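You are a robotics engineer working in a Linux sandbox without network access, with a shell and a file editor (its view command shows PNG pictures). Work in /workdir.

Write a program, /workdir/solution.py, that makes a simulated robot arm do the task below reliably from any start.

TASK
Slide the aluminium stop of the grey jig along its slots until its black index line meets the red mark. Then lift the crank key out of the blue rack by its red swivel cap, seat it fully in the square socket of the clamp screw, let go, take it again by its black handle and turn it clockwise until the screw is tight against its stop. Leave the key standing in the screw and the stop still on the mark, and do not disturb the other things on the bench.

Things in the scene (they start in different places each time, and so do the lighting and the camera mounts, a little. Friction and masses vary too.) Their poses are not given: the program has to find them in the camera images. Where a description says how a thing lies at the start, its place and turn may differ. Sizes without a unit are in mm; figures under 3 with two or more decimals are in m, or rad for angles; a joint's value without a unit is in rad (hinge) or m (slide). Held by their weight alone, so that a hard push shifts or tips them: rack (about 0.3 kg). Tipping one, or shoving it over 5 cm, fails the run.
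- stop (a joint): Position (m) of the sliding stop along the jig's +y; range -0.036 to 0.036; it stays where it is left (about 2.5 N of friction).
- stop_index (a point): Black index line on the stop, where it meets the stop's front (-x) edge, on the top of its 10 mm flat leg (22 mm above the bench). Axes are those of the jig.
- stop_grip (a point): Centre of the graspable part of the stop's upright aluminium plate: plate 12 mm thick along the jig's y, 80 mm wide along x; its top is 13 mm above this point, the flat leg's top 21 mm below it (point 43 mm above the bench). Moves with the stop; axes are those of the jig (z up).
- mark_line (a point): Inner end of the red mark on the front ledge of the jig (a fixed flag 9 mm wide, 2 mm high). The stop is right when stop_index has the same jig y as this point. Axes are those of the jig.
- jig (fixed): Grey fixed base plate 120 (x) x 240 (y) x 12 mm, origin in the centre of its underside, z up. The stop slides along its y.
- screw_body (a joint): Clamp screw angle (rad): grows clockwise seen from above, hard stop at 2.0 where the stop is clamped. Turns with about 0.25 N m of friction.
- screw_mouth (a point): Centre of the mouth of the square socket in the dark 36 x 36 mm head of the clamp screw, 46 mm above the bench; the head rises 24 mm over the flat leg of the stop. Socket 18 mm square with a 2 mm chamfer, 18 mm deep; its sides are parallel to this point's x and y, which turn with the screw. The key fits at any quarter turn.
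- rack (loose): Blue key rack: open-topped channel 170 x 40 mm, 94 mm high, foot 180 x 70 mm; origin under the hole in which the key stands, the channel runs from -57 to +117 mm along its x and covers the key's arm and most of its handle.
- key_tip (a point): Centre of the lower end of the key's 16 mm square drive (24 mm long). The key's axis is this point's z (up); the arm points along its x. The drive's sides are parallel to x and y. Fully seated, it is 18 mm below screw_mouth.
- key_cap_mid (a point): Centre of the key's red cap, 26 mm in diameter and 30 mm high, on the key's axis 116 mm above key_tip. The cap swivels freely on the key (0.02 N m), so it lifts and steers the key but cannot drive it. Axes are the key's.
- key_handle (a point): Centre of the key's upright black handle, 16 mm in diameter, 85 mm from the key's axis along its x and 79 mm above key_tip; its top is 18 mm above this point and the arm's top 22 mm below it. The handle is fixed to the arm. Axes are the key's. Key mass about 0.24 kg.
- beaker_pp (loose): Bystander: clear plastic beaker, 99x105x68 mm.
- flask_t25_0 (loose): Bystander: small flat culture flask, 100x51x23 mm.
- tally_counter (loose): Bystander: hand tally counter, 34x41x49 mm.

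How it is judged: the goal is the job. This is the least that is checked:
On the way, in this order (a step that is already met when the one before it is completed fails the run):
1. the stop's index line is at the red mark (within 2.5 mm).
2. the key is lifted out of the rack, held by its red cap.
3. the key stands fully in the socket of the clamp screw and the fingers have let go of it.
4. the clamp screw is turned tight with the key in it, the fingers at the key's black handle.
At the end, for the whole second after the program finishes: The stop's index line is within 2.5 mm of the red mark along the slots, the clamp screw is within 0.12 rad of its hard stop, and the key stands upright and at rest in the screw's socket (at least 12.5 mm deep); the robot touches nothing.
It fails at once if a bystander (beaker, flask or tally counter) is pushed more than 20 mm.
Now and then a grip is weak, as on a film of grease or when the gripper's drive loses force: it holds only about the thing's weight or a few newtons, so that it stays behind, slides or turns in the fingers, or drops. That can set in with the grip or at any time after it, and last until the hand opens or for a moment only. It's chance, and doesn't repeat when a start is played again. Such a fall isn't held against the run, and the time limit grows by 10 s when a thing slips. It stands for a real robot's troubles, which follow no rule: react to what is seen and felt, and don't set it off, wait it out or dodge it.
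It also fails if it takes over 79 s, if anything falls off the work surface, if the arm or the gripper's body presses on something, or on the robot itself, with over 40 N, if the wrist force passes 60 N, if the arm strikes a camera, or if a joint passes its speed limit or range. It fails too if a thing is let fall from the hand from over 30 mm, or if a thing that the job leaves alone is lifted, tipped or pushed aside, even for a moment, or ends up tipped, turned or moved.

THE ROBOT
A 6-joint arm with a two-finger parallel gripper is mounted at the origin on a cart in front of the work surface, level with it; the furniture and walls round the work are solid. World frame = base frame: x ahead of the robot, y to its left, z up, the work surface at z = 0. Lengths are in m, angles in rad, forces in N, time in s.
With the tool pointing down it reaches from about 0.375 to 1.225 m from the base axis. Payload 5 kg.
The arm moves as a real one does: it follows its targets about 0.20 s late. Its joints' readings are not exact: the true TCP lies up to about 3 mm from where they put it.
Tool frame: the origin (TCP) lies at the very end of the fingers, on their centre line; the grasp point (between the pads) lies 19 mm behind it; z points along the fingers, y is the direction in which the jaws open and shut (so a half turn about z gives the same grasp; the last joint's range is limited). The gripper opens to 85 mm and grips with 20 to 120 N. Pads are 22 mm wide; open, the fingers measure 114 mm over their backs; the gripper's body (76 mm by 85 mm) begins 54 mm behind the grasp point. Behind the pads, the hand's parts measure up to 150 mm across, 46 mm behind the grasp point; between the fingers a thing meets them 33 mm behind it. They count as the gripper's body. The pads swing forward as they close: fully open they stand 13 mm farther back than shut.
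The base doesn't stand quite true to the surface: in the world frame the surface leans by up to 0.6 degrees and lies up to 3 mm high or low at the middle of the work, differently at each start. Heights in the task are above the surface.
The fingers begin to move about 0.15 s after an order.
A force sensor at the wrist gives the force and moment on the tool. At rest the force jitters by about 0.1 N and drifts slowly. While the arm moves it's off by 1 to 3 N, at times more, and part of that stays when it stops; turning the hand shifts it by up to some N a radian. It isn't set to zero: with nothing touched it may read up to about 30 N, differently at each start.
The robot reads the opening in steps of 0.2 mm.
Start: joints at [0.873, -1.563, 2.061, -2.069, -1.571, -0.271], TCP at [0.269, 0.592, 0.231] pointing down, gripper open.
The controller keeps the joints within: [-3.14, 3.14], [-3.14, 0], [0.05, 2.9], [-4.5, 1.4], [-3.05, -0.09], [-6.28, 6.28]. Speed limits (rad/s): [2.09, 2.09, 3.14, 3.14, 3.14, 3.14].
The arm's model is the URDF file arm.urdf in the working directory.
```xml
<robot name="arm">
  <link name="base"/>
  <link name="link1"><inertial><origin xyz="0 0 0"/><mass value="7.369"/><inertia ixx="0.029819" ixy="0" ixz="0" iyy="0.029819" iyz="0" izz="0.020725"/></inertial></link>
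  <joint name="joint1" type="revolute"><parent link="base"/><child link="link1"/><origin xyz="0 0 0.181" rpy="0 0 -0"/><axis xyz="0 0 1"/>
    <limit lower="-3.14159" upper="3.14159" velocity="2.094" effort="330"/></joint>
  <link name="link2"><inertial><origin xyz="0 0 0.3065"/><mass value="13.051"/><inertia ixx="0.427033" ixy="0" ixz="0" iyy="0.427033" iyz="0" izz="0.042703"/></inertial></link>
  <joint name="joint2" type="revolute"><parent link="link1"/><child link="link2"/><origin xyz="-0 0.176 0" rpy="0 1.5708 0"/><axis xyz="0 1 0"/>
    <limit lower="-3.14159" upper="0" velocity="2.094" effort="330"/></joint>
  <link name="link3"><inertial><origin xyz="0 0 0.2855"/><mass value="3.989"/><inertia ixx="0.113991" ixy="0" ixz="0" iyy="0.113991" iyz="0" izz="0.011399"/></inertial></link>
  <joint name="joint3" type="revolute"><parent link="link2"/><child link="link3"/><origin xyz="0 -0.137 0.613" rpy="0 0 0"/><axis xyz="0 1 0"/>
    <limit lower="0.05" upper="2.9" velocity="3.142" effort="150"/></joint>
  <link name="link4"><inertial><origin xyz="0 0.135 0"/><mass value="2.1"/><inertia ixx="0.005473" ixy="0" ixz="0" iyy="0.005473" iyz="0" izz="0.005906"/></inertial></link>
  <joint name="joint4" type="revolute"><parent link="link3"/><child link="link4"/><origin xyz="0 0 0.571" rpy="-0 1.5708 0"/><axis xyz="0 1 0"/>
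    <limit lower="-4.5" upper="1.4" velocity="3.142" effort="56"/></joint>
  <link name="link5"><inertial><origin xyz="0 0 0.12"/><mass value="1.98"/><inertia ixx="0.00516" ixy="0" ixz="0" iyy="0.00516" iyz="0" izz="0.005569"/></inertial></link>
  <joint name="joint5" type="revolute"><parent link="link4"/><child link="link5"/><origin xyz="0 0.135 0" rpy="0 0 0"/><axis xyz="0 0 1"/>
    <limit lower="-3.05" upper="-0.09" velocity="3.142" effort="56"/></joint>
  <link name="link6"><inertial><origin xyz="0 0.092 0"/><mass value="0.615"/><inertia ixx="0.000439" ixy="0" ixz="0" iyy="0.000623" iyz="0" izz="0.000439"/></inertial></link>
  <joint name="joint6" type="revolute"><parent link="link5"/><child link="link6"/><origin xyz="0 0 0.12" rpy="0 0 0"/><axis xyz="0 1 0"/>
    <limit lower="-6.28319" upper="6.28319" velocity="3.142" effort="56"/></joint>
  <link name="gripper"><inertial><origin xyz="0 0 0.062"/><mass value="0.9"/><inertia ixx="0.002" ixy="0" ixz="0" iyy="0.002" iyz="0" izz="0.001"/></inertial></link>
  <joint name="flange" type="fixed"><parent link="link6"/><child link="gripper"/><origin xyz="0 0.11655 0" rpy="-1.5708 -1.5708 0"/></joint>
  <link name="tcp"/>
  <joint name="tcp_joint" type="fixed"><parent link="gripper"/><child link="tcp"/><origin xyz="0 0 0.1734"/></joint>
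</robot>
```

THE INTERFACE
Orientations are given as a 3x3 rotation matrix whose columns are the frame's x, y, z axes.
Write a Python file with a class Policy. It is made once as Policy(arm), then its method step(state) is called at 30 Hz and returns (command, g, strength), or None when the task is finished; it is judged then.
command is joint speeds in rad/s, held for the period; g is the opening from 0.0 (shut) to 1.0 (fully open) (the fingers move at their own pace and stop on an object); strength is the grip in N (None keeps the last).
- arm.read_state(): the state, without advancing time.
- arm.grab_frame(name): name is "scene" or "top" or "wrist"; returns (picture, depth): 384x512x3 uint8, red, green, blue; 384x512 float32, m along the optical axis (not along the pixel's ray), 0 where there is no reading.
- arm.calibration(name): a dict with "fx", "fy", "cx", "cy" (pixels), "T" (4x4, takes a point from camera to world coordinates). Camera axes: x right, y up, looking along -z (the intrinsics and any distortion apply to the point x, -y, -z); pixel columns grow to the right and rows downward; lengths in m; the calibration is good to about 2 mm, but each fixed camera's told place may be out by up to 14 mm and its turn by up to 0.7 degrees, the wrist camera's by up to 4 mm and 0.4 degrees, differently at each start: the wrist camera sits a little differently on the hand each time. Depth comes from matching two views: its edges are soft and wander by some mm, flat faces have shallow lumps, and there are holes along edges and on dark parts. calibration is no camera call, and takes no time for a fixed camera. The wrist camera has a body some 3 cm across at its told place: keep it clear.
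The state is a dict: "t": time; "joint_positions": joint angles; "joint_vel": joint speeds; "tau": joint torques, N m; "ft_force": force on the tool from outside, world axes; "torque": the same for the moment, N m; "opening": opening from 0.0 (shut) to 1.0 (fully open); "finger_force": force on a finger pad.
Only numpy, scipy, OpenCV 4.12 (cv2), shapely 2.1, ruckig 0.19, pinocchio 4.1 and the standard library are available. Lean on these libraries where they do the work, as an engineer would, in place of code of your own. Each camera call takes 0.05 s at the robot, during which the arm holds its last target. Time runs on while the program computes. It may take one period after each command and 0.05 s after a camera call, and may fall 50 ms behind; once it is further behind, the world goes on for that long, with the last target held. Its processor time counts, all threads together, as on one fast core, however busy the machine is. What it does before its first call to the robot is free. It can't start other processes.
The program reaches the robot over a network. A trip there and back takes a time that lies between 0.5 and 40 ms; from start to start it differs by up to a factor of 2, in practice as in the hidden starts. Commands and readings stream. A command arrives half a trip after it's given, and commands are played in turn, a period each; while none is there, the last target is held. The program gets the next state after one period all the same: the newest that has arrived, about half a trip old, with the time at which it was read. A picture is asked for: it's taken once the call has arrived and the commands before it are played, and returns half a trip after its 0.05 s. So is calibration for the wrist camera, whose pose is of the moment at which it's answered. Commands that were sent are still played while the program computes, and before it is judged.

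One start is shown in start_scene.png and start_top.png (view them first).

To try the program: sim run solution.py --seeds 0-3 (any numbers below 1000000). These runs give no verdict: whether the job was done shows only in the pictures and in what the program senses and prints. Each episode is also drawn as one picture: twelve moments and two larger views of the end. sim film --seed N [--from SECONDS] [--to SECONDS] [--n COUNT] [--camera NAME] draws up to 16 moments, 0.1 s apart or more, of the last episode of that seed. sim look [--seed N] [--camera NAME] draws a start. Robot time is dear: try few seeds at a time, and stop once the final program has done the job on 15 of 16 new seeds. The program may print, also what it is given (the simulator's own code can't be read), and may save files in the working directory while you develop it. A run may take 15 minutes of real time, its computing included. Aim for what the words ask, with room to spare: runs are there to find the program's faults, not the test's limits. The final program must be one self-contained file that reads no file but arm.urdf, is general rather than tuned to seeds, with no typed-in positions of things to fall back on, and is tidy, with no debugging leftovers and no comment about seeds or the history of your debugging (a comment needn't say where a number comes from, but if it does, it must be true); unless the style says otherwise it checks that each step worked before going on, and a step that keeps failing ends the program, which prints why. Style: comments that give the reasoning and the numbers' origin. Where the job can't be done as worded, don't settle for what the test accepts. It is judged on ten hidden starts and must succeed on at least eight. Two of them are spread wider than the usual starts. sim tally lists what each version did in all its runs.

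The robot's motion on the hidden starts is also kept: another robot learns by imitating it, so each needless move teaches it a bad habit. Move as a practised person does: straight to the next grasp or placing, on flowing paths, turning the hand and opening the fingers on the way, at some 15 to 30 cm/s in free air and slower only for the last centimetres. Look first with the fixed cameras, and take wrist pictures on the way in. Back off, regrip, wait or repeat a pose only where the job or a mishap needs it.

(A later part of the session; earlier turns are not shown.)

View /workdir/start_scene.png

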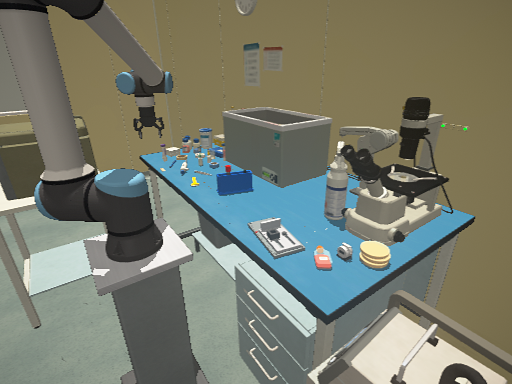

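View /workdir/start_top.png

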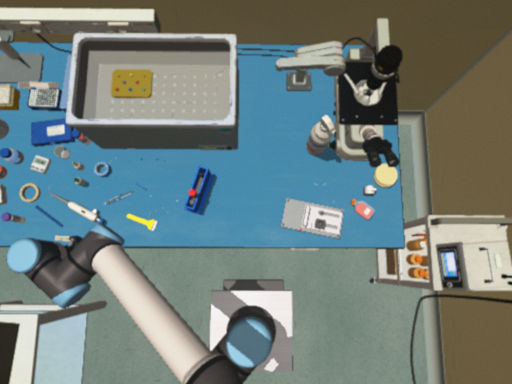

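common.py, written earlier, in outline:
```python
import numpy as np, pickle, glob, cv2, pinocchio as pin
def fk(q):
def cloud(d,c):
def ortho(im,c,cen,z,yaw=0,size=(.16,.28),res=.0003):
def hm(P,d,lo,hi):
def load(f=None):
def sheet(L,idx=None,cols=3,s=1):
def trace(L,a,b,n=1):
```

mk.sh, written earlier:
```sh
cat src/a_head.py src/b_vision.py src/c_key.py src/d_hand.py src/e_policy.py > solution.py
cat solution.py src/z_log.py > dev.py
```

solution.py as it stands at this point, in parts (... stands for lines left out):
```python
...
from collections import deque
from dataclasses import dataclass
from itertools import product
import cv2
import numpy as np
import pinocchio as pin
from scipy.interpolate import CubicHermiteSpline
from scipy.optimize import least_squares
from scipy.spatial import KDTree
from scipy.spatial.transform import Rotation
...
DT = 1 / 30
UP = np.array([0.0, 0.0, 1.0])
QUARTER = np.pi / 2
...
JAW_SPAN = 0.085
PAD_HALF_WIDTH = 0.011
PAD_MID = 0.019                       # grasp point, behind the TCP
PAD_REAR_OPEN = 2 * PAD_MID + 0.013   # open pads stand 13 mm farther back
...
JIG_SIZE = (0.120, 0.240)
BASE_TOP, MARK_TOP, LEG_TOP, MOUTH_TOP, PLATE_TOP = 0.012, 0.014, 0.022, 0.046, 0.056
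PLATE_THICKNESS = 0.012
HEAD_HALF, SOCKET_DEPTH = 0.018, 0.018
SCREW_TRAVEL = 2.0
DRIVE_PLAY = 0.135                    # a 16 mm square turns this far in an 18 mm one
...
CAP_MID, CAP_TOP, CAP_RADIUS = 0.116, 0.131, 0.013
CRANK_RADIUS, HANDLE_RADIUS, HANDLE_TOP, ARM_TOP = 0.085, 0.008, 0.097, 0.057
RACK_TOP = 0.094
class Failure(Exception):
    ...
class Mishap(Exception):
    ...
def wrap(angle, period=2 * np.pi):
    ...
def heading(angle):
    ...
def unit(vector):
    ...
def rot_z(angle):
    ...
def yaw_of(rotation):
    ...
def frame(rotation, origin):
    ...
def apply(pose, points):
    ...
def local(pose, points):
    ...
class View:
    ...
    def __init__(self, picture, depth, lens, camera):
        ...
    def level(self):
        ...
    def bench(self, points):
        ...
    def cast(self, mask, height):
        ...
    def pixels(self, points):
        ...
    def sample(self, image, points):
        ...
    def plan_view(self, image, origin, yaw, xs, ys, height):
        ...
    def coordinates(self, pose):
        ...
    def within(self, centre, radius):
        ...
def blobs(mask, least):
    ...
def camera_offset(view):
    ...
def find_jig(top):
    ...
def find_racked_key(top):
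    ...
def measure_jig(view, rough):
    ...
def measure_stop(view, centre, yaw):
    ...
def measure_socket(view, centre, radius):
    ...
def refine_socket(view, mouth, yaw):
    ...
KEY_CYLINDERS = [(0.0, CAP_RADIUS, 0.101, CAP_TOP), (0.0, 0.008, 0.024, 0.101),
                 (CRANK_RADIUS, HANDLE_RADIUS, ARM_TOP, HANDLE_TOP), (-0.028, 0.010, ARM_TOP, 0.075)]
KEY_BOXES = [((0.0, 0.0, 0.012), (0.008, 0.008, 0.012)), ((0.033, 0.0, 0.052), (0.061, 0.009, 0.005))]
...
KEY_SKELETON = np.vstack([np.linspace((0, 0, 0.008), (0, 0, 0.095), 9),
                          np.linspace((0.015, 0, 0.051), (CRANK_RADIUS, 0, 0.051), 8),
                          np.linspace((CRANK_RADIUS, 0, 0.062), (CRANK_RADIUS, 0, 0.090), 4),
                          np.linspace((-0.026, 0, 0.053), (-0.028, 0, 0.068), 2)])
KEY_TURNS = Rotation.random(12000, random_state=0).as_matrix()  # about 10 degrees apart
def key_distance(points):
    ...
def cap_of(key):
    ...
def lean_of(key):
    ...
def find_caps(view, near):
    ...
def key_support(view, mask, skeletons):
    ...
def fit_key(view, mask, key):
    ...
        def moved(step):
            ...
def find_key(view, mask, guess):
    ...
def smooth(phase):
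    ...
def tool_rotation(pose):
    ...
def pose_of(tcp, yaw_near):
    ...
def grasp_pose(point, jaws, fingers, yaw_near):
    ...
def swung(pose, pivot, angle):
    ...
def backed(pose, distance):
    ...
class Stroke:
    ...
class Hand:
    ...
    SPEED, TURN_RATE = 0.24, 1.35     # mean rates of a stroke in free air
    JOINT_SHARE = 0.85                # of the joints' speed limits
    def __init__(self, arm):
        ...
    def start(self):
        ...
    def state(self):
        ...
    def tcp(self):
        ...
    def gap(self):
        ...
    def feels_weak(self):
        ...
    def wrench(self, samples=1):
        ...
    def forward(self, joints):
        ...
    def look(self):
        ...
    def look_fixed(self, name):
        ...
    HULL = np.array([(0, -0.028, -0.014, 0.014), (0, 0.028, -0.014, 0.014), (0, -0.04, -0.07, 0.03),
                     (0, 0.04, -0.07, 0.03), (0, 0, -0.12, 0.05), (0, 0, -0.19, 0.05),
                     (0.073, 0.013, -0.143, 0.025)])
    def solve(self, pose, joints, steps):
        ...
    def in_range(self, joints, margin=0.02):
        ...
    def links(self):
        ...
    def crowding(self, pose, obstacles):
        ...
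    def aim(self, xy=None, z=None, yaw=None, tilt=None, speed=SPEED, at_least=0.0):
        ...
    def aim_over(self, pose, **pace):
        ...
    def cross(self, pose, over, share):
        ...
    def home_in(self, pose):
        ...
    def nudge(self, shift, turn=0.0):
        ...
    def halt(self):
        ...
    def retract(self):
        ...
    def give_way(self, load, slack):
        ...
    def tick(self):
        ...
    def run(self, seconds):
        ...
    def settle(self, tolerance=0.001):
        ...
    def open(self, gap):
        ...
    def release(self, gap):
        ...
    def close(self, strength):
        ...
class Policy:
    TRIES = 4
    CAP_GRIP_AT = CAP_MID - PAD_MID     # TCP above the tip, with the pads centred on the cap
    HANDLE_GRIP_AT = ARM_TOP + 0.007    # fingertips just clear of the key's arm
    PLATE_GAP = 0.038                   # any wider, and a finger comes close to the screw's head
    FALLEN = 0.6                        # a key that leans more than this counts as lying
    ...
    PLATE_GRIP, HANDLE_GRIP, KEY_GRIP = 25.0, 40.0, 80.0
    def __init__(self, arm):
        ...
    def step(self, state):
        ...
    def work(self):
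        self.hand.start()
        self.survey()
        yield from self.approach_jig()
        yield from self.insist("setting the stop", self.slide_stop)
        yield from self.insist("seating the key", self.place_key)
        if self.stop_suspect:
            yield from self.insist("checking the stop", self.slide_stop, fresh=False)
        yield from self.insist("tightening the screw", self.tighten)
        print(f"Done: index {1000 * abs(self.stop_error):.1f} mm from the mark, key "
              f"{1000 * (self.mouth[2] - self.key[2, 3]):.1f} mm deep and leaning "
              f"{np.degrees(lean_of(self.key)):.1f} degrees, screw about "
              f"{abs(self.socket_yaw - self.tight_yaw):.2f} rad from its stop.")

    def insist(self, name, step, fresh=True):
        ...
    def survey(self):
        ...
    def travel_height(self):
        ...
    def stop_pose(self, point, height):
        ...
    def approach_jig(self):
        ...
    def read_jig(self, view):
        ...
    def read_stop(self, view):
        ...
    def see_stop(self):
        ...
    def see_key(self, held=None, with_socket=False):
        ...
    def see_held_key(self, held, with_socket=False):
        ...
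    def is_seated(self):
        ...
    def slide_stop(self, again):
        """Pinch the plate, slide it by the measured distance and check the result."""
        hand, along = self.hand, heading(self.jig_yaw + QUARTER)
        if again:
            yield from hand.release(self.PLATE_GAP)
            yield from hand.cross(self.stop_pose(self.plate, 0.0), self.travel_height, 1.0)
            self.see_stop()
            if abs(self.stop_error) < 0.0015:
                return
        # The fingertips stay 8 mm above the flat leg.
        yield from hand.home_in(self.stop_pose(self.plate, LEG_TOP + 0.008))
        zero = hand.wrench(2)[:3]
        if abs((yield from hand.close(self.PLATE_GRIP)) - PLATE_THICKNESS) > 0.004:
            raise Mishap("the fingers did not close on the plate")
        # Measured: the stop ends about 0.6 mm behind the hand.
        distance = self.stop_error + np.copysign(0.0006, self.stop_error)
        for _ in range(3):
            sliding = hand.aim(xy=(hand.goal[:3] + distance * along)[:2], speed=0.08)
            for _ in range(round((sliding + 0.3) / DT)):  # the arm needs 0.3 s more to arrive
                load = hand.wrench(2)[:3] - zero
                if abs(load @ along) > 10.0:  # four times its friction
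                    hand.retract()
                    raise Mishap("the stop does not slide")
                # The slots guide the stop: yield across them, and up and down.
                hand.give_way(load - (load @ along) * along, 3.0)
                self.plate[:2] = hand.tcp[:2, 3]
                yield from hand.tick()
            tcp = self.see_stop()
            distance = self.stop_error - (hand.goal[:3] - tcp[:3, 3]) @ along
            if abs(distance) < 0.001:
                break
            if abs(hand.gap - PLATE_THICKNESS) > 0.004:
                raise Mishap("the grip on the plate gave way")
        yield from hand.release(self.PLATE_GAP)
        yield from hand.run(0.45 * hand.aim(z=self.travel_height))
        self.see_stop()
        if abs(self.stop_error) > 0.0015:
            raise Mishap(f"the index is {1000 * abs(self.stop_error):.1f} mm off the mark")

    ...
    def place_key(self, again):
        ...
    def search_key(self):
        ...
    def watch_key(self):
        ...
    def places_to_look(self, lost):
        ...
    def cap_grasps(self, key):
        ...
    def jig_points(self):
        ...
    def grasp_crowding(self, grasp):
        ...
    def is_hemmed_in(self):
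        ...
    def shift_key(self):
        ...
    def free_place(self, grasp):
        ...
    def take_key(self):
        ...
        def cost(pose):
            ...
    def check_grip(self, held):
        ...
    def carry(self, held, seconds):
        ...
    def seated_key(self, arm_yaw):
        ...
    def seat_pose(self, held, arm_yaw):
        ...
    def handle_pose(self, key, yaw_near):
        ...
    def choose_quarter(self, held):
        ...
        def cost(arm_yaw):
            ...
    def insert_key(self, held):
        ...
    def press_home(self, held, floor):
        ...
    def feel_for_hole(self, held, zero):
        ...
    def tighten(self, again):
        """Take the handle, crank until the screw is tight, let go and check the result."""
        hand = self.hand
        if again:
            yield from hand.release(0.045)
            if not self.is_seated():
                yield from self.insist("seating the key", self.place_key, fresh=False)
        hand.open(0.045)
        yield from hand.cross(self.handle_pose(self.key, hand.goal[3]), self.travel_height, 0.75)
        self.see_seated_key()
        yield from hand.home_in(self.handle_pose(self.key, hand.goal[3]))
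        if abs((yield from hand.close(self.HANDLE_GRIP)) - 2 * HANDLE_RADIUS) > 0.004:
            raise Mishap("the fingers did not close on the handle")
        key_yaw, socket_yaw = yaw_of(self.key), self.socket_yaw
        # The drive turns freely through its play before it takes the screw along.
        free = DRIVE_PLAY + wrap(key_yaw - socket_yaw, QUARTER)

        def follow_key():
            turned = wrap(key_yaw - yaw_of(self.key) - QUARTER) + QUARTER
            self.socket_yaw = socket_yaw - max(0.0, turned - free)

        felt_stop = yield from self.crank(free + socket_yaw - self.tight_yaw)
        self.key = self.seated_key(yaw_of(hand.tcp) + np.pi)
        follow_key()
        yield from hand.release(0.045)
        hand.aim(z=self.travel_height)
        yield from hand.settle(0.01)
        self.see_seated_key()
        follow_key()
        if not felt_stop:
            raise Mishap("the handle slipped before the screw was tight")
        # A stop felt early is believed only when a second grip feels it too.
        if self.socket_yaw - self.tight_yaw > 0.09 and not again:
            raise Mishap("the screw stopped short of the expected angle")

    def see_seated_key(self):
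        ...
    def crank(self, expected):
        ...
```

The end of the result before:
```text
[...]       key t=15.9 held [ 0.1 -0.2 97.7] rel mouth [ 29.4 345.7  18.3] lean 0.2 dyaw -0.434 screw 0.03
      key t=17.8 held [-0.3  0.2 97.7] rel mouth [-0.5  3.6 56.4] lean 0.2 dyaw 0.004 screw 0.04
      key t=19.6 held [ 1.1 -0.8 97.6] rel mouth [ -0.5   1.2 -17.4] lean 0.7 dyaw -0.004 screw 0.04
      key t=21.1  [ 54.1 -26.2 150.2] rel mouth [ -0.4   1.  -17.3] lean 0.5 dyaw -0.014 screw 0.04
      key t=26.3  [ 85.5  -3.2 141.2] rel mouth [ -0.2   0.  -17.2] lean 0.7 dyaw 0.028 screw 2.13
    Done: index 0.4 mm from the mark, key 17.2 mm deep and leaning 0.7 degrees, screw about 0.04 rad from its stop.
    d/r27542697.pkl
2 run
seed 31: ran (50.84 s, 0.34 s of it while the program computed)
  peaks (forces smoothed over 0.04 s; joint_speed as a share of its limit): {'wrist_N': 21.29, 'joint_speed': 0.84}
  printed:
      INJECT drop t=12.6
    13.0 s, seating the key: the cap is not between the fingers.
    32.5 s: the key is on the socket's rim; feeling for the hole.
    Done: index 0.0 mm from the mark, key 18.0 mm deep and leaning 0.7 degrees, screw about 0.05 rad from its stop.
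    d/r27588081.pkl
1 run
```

```bash
cd /workdir; sim run solution.py --seeds 100-107 | grep -v drawn;  sim run solution.py --seeds 108-115 | grep -v drawn
```

```text
seed 100: ran (22.05 s, 0.08 s of it while the program computed)
  peaks (forces smoothed over 0.04 s; joint_speed as a share of its limit): {'wrist_N': 12.9, 'joint_speed': 0.69}
  printed:
    Done: index 0.7 mm from the mark, key 17.1 mm deep and leaning 0.3 degrees, screw about 0.03 rad from its stop.
seed 101: ran (22.7 s, 0.08 s of it while the program computed)
  peaks (forces smoothed over 0.04 s; joint_speed as a share of its limit): {'wrist_N': 15.36, 'joint_speed': 0.68}
  printed:
    Done: index 0.1 mm from the mark, key 16.8 mm deep and leaning 1.0 degrees, screw about 0.05 rad from its stop.
seed 102: ran (20.92 s, 0.07 s of it while the program computed)
  peaks (forces smoothed over 0.04 s; joint_speed as a share of its limit): {'wrist_N': 13.78, 'joint_speed': 0.72}
  printed:
    Done: index 0.6 mm from the mark, key 17.3 mm deep and leaning 0.6 degrees, screw about 0.03 rad from its stop.
seed 103: ran (23.23 s, 0.07 s of it while the program computed)
  peaks (forces smoothed over 0.04 s; joint_speed as a share of its limit): {'wrist_N': 16.26, 'joint_speed': 0.72}
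  printed:
    Done: index 0.2 mm from the mark, key 18.2 mm deep and leaning 0.3 degrees, screw about 0.04 rad from its stop.
seed 104: ran (20.71 s, 0.06 s of it while the program computed)
  peaks (forces smoothed over 0.04 s; joint_speed as a share of its limit): {'wrist_N': 15.41, 'joint_speed': 0.69}
  printed:
    Done: index 0.7 mm from the mark, key 17.0 mm deep and leaning 0.3 degrees, screw about 0.04 rad from its stop.
seed 105: ran (21.53 s, 0.09 s of it while the program computed)
  peaks (forces smoothed over 0.04 s; joint_speed as a share of its limit): {'wrist_N': 13.75, 'joint_speed': 0.73}
  printed:
    Done: index 0.3 mm from the mark, key 16.7 mm deep and leaning 0.6 degrees, screw about 0.03 rad from its stop.
seed 106: ran (21.77 s, 0.07 s of it while the program computed)
  peaks (forces smoothed over 0.04 s; joint_speed as a share of its limit): {'wrist_N': 14.27, 'joint_speed': 0.67}
  printed:
    Done: index 0.7 mm from the mark, key 17.7 mm deep and leaning 0.5 degrees, screw about 0.04 rad from its stop.
seed 107: ran (21.41 s, 0.07 s of it while the program computed)
  peaks (forces smoothed over 0.04 s; joint_speed as a share of its limit): {'wrist_N': 14.63, 'joint_speed': 0.74}
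  printed:
    Done: index 1.0 mm from the mark, key 17.6 mm deep and leaning 0.1 degrees, screw about 0.03 rad from its stop.
8 run
seed 108: ran (21.06 s, 0.12 s of it while the program computed)
  peaks (forces smoothed over 0.04 s; joint_speed as a share of its limit): {'wrist_N': 13.64, 'joint_speed': 0.73}
  printed:
    Done: index 0.1 mm from the mark, key 17.0 mm deep and leaning 1.1 degrees, screw about 0.06 rad from its stop.
seed 109: ran (29.43 s, 0.07 s of it while the program computed)
  peaks (forces smoothed over 0.04 s; joint_speed as a share of its limit): {'wrist_N': 14.28, 'joint_speed': 0.7}
  printed:
    22.1 s, tightening the screw: the key does not stand in the socket.
    Done: index 0.5 mm from the mark, key 17.0 mm deep and leaning 0.4 degrees, screw about 0.13 rad from its stop.
seed 110: ran (20.98 s, 0.08 s of it while the program computed)
  peaks (forces smoothed over 0.04 s; joint_speed as a share of its limit): {'wrist_N': 15.56, 'joint_speed': 0.68}
  printed:
    Done: index 0.3 mm from the mark, key 17.0 mm deep and leaning 0.8 degrees, screw about 0.05 rad from its stop.
seed 111: ran (22.18 s, 0.07 s of it while the program computed)
  peaks (forces smoothed over 0.04 s; joint_speed as a share of its limit): {'wrist_N': 14.31, 'joint_speed': 0.67}
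  printed:
    Done: index 0.2 mm from the mark, key 16.9 mm deep and leaning 0.4 degrees, screw about 0.03 rad from its stop.
seed 112: ran (22.54 s, 0.07 s of it while the program computed)
  peaks (forces smoothed over 0.04 s; joint_speed as a share of its limit): {'wrist_N': 19.66, 'joint_speed': 0.75}
  printed:
    Done: index 0.0 mm from the mark, key 16.9 mm deep and leaning 1.0 degrees, screw about 0.04 rad from its stop.
seed 113: ran (21.17 s, 0.07 s of it while the program computed)
  peaks (forces smoothed over 0.04 s; joint_speed as a share of its limit): {'wrist_N': 14.36, 'joint_speed': 0.72}
  printed:
    Done: index 0.8 mm from the mark, key 17.7 mm deep and leaning 0.3 degrees, screw about 0.02 rad from its stop.
seed 114: ran (22.57 s, 0.07 s of it while the program computed)
  peaks (forces smoothed over 0.04 s; joint_speed as a share of its limit): {'wrist_N': 13.17, 'joint_speed': 0.67}
  printed:
    Done: index 0.4 mm from the mark, key 17.5 mm deep and leaning 0.8 degrees, screw about 0.04 rad from its stop.
seed 115: ran (21.79 s, 0.06 s of it while the program computed)
  peaks (forces smoothed over 0.04 s; joint_speed as a share of its limit): {'wrist_N': 15.4, 'joint_speed': 0.71}
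  printed:
    Done: index 0.0 mm from the mark, key 17.3 mm deep and leaning 0.2 degrees, screw about 0.01 rad from its stop.
8 run
```

```bash
cd /workdir; sim film --seed 109 --from 19.5 --to 29.4 --n 12 --camera wrist;  cp $(ls -t pics/*.png | head -1) m.png; sim run dev.py --seeds 109 | grep -v 'stop t='; python3 -c "
from common import *
import shutil; shutil.copy('m.png','m2.png')
L=load(); L['views']=[v for v in L['views'] if v[3]>15]; sheet(L)"
```

View /workdir/m2.png

View /workdir/m.png

```text
picture: /workdir/pics/part_3_109.png
seed 109: ran (23.67 s, 0.13 s of it while the program computed)
  peaks (forces smoothed over 0.04 s; joint_speed as a share of its limit): {'wrist_N': 14.66, 'joint_speed': 0.7}
  printed:
      key t=9.1  [ 37.2   5.6 176.7] rel mouth [  3.4 499.5 -43.2] lean 0.6 dyaw 0.374 screw 0.26
      key t=11.3 held [-0.4 -0.2 97.6] rel mouth [  2.9 500.1  17.1] lean 0.2 dyaw 0.363 screw 0.26
      key t=13.8 held [-0.5  0.1 97.6] rel mouth [-0.4  3.5 48.3] lean 0.0 dyaw 0.005 screw 0.27
      key t=15.6 held [-0.  -1.3 97.4] rel mouth [ -0.5   0.8 -17.2] lean 0.6 dyaw -0.001 screw 0.27
      key t=17.1  [ 54.7 -26.  149.8] rel mouth [  0.2   0.6 -17.2] lean 0.3 dyaw 0.006 screw 0.27
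      WEAK t=18.8 18.054080307483673 0.015367681498829042
      WEAK t=19.8 12.73668184876442 0.015559777517564405
      WEAK t=20.8 12.704083621501923 0.015559777517564405
      key t=22.3  [ 84.6  -2.5 140.6] rel mouth [  0.3  -0.8 -17. ] lean 0.6 dyaw 0.052 screw 2.17
    Done: index 0.5 mm from the mark, key 17.0 mm deep and leaning 0.6 degrees, screw about 0.02 rad from its stop.
    d/r27763765.pkl
seed 109 drawn, picture: /workdir/pics/film_74_109.png
1 run
```

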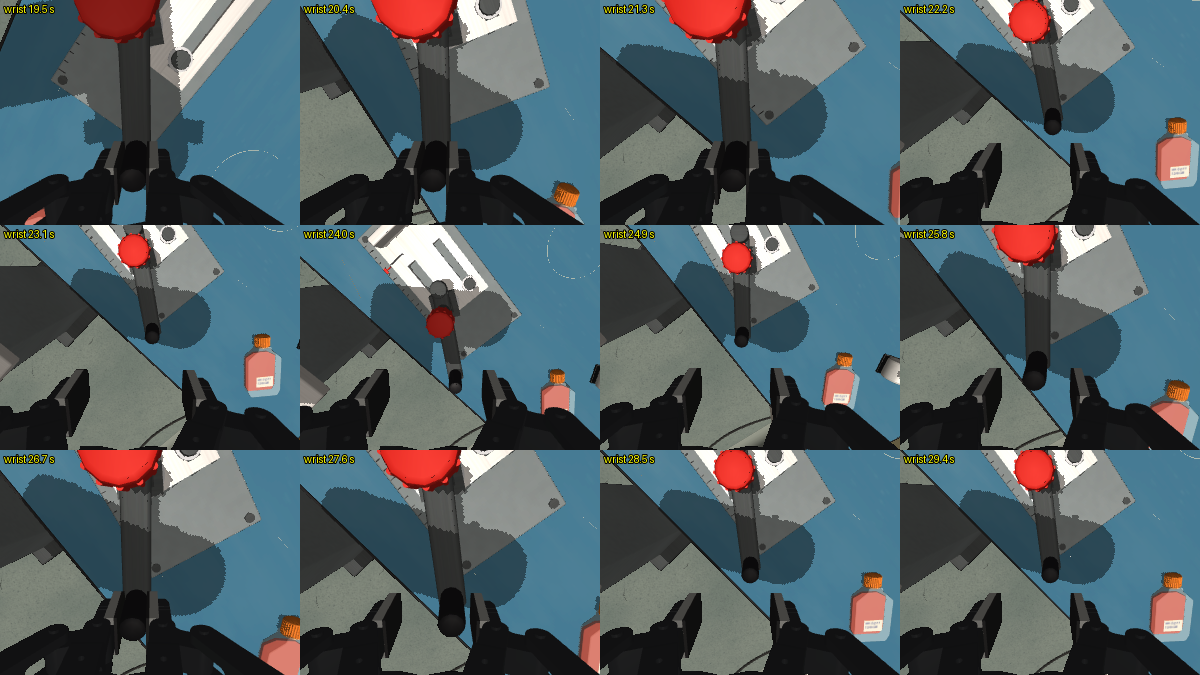

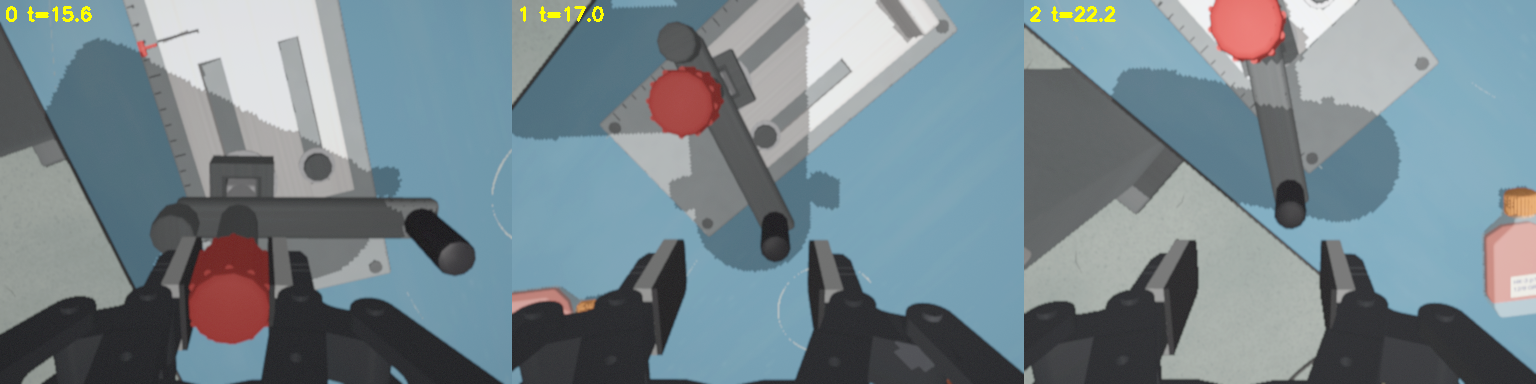

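```bash
cd /workdir; python3 - <<'E'
def rep(a,b,cnt=1):
    global s
    assert s.count(a)==1,a
    s=s.replace(a,b)
s=open('src/e_policy.py').read()
rep('''        hand.aim(z=self.travel_height)
        yield from hand.settle(0.01)
        self.see_seated_key()''','''        # Rise a little towards the key's axis, which brings its whole cap into the picture.
        hand.aim(xy=(hand.goal[:3] + 0.02 * heading(hand.goal[3]))[:2], z=self.travel_height + 0.01)
        yield from hand.settle(0.005)
        self.see_seated_key()''')
rep('''degrees, screw about "
              f"{abs(self.socket_yaw - self.tight_yaw):.2f} rad from its stop.")''','''degrees, screw within "
              f"{abs(self.socket_yaw - self.tight_yaw):.2f} rad of its stop.")''')
open('src/e_policy.py','w').write(s)
E
sh mk.sh; (sim run solution.py --seeds 200-207;  sim run solution.py --seeds 208-215) | grep -v 'drawn\|printed' | sed 's/(forces.*limit)//'
```

```text
seed 200: ran (21.14 s, 0.07 s of it while the program computed)
  peaks : {'wrist_N': 18.82, 'joint_speed': 0.68}
    Done: index 1.3 mm from the mark, key 17.7 mm deep and leaning 0.7 degrees, screw within 0.02 rad of its stop.
seed 201: ran (21.14 s, 0.07 s of it while the program computed)
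  peaks : {'wrist_N': 17.49, 'joint_speed': 0.73}
    Done: index 0.3 mm from the mark, key 17.3 mm deep and leaning 1.3 degrees, screw within 0.05 rad of its stop.
seed 202: ran (21.06 s, 0.08 s of it while the program computed)
  peaks : {'wrist_N': 12.37, 'joint_speed': 0.73}
    Done: index 0.3 mm from the mark, key 17.2 mm deep and leaning 0.2 degrees, screw within 0.04 rad of its stop.
seed 203: ran (25.14 s, 0.07 s of it while the program computed)
  peaks : {'wrist_N': 13.63, 'joint_speed': 0.69}
    13.5 s: the key is on the socket's rim; feeling for the hole.
    Done: index 0.2 mm from the mark, key 17.8 mm deep and leaning 0.7 degrees, screw within 0.03 rad of its stop.
seed 204: ran (22.12 s, 0.08 s of it while the program computed)
  peaks : {'wrist_N': 22.72, 'joint_speed': 0.69}
    Done: index 0.0 mm from the mark, key 17.3 mm deep and leaning 0.3 degrees, screw within 0.04 rad of its stop.
seed 205: ran (21.56 s, 0.07 s of it while the program computed)
  peaks : {'wrist_N': 15.41, 'joint_speed': 0.7}
    Done: index 0.2 mm from the mark, key 17.5 mm deep and leaning 0.5 degrees, screw within 0.03 rad of its stop.
seed 206: ran (23.05 s, 0.07 s of it while the program computed)
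  peaks : {'wrist_N': 16.37, 'joint_speed': 0.73}
    Done: index 0.2 mm from the mark, key 17.8 mm deep and leaning 1.1 degrees, screw within 0.03 rad of its stop.
seed 207: ran (23.27 s, 0.07 s of it while the program computed)
  peaks : {'wrist_N': 14.47, 'joint_speed': 0.72}
    12.1 s: the key is on the socket's rim; feeling for the hole.
    Done: index 0.3 mm from the mark, key 17.4 mm deep and leaning 0.0 degrees, screw within 0.03 rad of its stop.
8 run
seed 208: ran (23.14 s, 0.09 s of it while the program computed)
  peaks : {'wrist_N': 12.1, 'joint_speed': 0.73}
    Done: index 0.1 mm from the mark, key 17.5 mm deep and leaning 0.3 degrees, screw within 0.05 rad of its stop.
seed 209: ran (24.63 s, 0.08 s of it while the program computed)
  peaks : {'wrist_N': 13.57, 'joint_speed': 0.63}
    Done: index 0.5 mm from the mark, key 17.8 mm deep and leaning 0.5 degrees, screw within 0.03 rad of its stop.
seed 210: ran (23.97 s, 0.07 s of it while the program computed)
  peaks : {'wrist_N': 13.99, 'joint_speed': 0.71}
    Done: index 0.4 mm from the mark, key 17.1 mm deep and leaning 0.2 degrees, screw within 0.03 rad of its stop.
seed 211: ran (20.87 s, 0.09 s of it while the program computed)
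  peaks : {'wrist_N': 15.56, 'joint_speed': 0.75}
    Done: index 0.2 mm from the mark, key 17.1 mm deep and leaning 0.6 degrees, screw within 0.04 rad of its stop.
seed 212: ran (22.23 s, 0.08 s of it while the program computed)
  peaks : {'wrist_N': 16.59, 'joint_speed': 0.7}
    Done: index 0.4 mm from the mark, key 17.7 mm deep and leaning 0.8 degrees, screw within 0.05 rad of its stop.
seed 213: ran (23.99 s, 0.12 s of it while the program computed)
  peaks : {'wrist_N': 14.44, 'joint_speed': 0.72}
    Done: index 0.5 mm from the mark, key 18.0 mm deep and leaning 0.8 degrees, screw within 0.04 rad of its stop.
seed 214: ran (22.32 s, 0.06 s of it while the program computed)
  peaks : {'wrist_N': 17.76, 'joint_speed': 0.73}
    Done: index 0.0 mm from the mark, key 17.1 mm deep and leaning 1.1 degrees, screw within 0.05 rad of its stop.
seed 215: ran (21.91 s, 0.07 s of it while the program computed)
  peaks : {'wrist_N': 19.28, 'joint_speed': 0.72}
    Done: index 0.7 mm from the mark, key 17.8 mm deep and leaning 1.0 degrees, screw within 0.04 rad of its stop.
8 run
```

```bash
cd /workdir; python3 -c "
import cv2,glob,numpy as np
I=[cv2.resize(cv2.imread(glob.glob('pics/film_*_%d.png'%s)[0])[675:,:600],(480,360),interpolation=cv2.INTER_AREA) for s in range(200,216)]
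cv2.imwrite('m.png',np.vstack([np.hstack(I[k:k+4]) for k in range(0,16,4)]))"; sim tally | tail -30; grep -n -i 'seed\|debug\|print(' solution.py; python3 - <<'E'
import ast,re
s=open('/workdir/solution.py').read(); t=ast.parse(s)
names=[n.name for n in ast.walk(t) if isinstance(n,(ast.FunctionDef,ast.ClassDef))]+re.findall(r'\b[A-Z][A-Z_]{2,}\b',s)
print({n for n in names if len(re.findall(r'\b'+n+r'\b',s))<2}, s.count('\n'))
E
```

View /workdir/m.png

```text
versions 1-12: 36 runs
version 13, f_b.py: 4 runs, on seeds 23-26; peak wrist force 50 N, highest fall 89 mm, largest shift of a thing to be left alone 0 mm
version 14, f_b.py: 3 runs, on seeds 24-26; peak wrist force 54 N, highest fall 98 mm, largest shift of a thing to be left alone 0 mm
version 15, f_c.py: 2 runs, on seeds 27-28; peak wrist force 10 N, highest fall 56 mm, largest shift of a thing to be left alone 0 mm
version 16, f_d.py: 2 runs, on seeds 29-30; peak wrist force 36 N, highest fall 56 mm, largest shift of a thing to be left alone 0 mm
version 17, f_b.py: 2 runs, on seeds 25-26; peak wrist force 16 N, highest fall 89 mm, largest shift of a thing to be left alone 0 mm
version 18, f_c.py: 4 runs, on seeds 31-34; peak wrist force 31 N, highest fall 89 mm, largest shift of a thing to be left alone 0 mm
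version 19, dev.py: 1 runs, on seeds 35; peak wrist force 15 N, highest fall 0 mm, largest shift of a thing to be left alone 0 mm
version 20, f_e.py: 2 runs, on seeds 36-37; peak wrist force 15 N, highest fall 1 mm, largest shift of a thing to be left alone 0 mm
version 21, f_c.py: 1 runs, on seeds 31; peak wrist force 21 N, highest fall 42 mm, largest shift of a thing to be left alone 0 mm
version 22, solution.py: 16 runs, on seeds 100-115; peak wrist force 20 N, highest fall 0 mm, largest shift of a thing to be left alone 0 mm
version 23, dev.py: 1 runs, on seeds 109; peak wrist force 15 N, highest fall 0 mm, largest shift of a thing to be left alone 0 mm
version 24, solution.py as it stands: 16 runs, on seeds 200-215; peak wrist force 23 N, highest fall 0 mm, largest shift of a thing to be left alone 0 mm
579:        seed = self.joints - np.r_[np.zeros(5), pose[3] - self.pose[3]]
580:        joints = self.solve(pose, seed, 10)
756:            print(f"Stopped: {failure}.")
768:        print(f"Done: index {1000 * abs(self.stop_error):.1f} mm from the mark, key "
779:                print(f"{self.hand.state['t']:.1f} s, {name}: {mishap}.")
1189:            print(f"{hand.state['t']:.1f} s: the key did not go in; looking again.")
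1228:        print(f"{hand.state['t']:.1f} s: the key is on the socket's rim; feeling for the hole.")
{'Policy', 'LOCAL_WORLD_ALIGNED', 'CC_STAT_AREA', 'MORPH_CLOSE', 'MORPH_OPEN', 'INTER_LINEAR'} 1313
```

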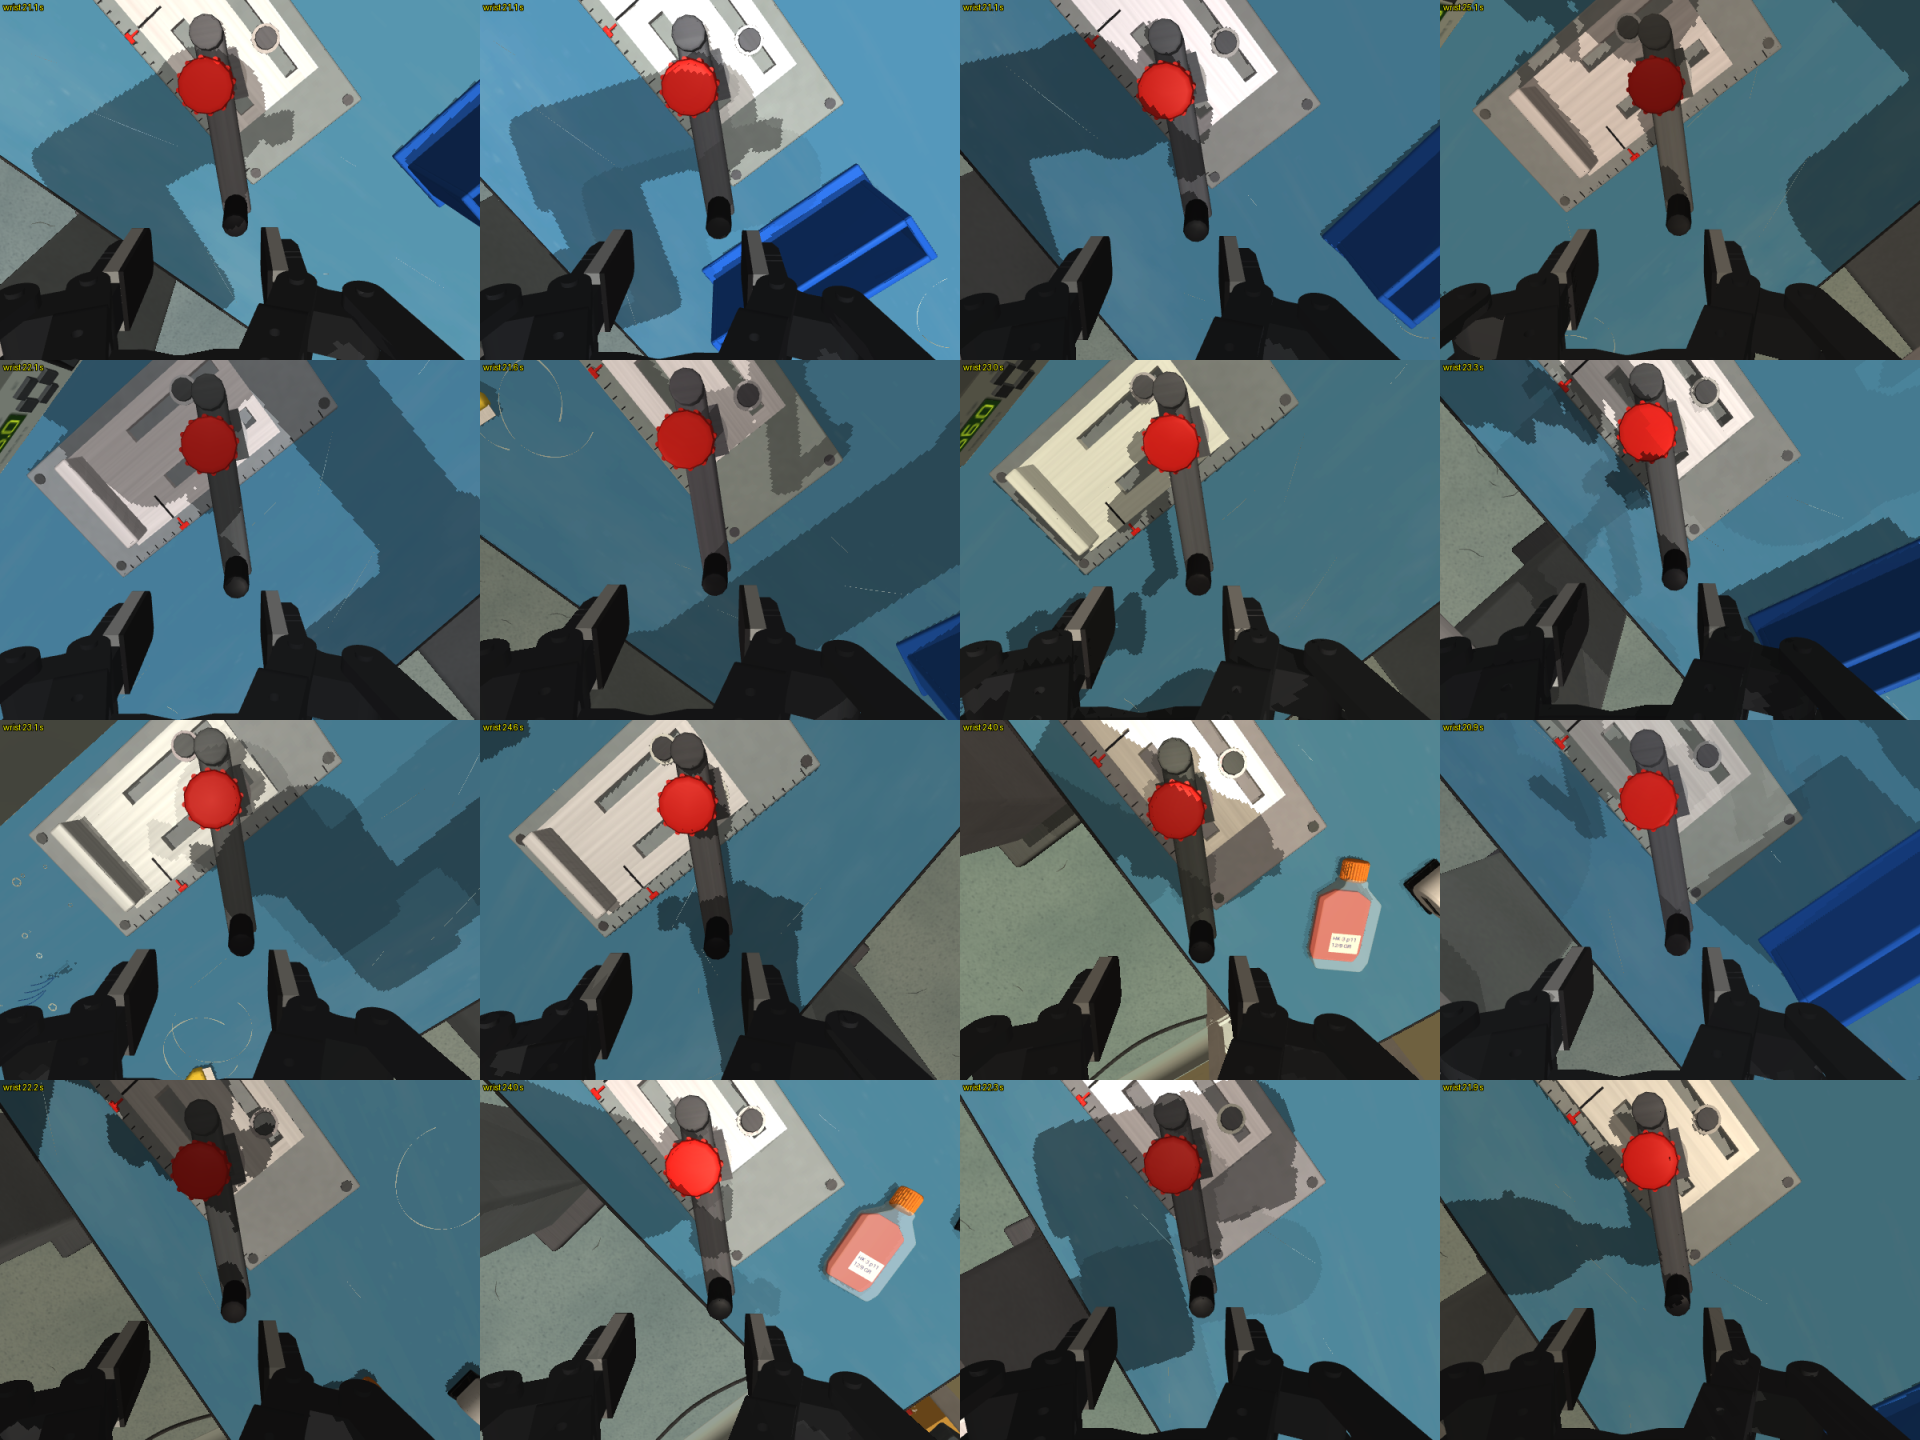

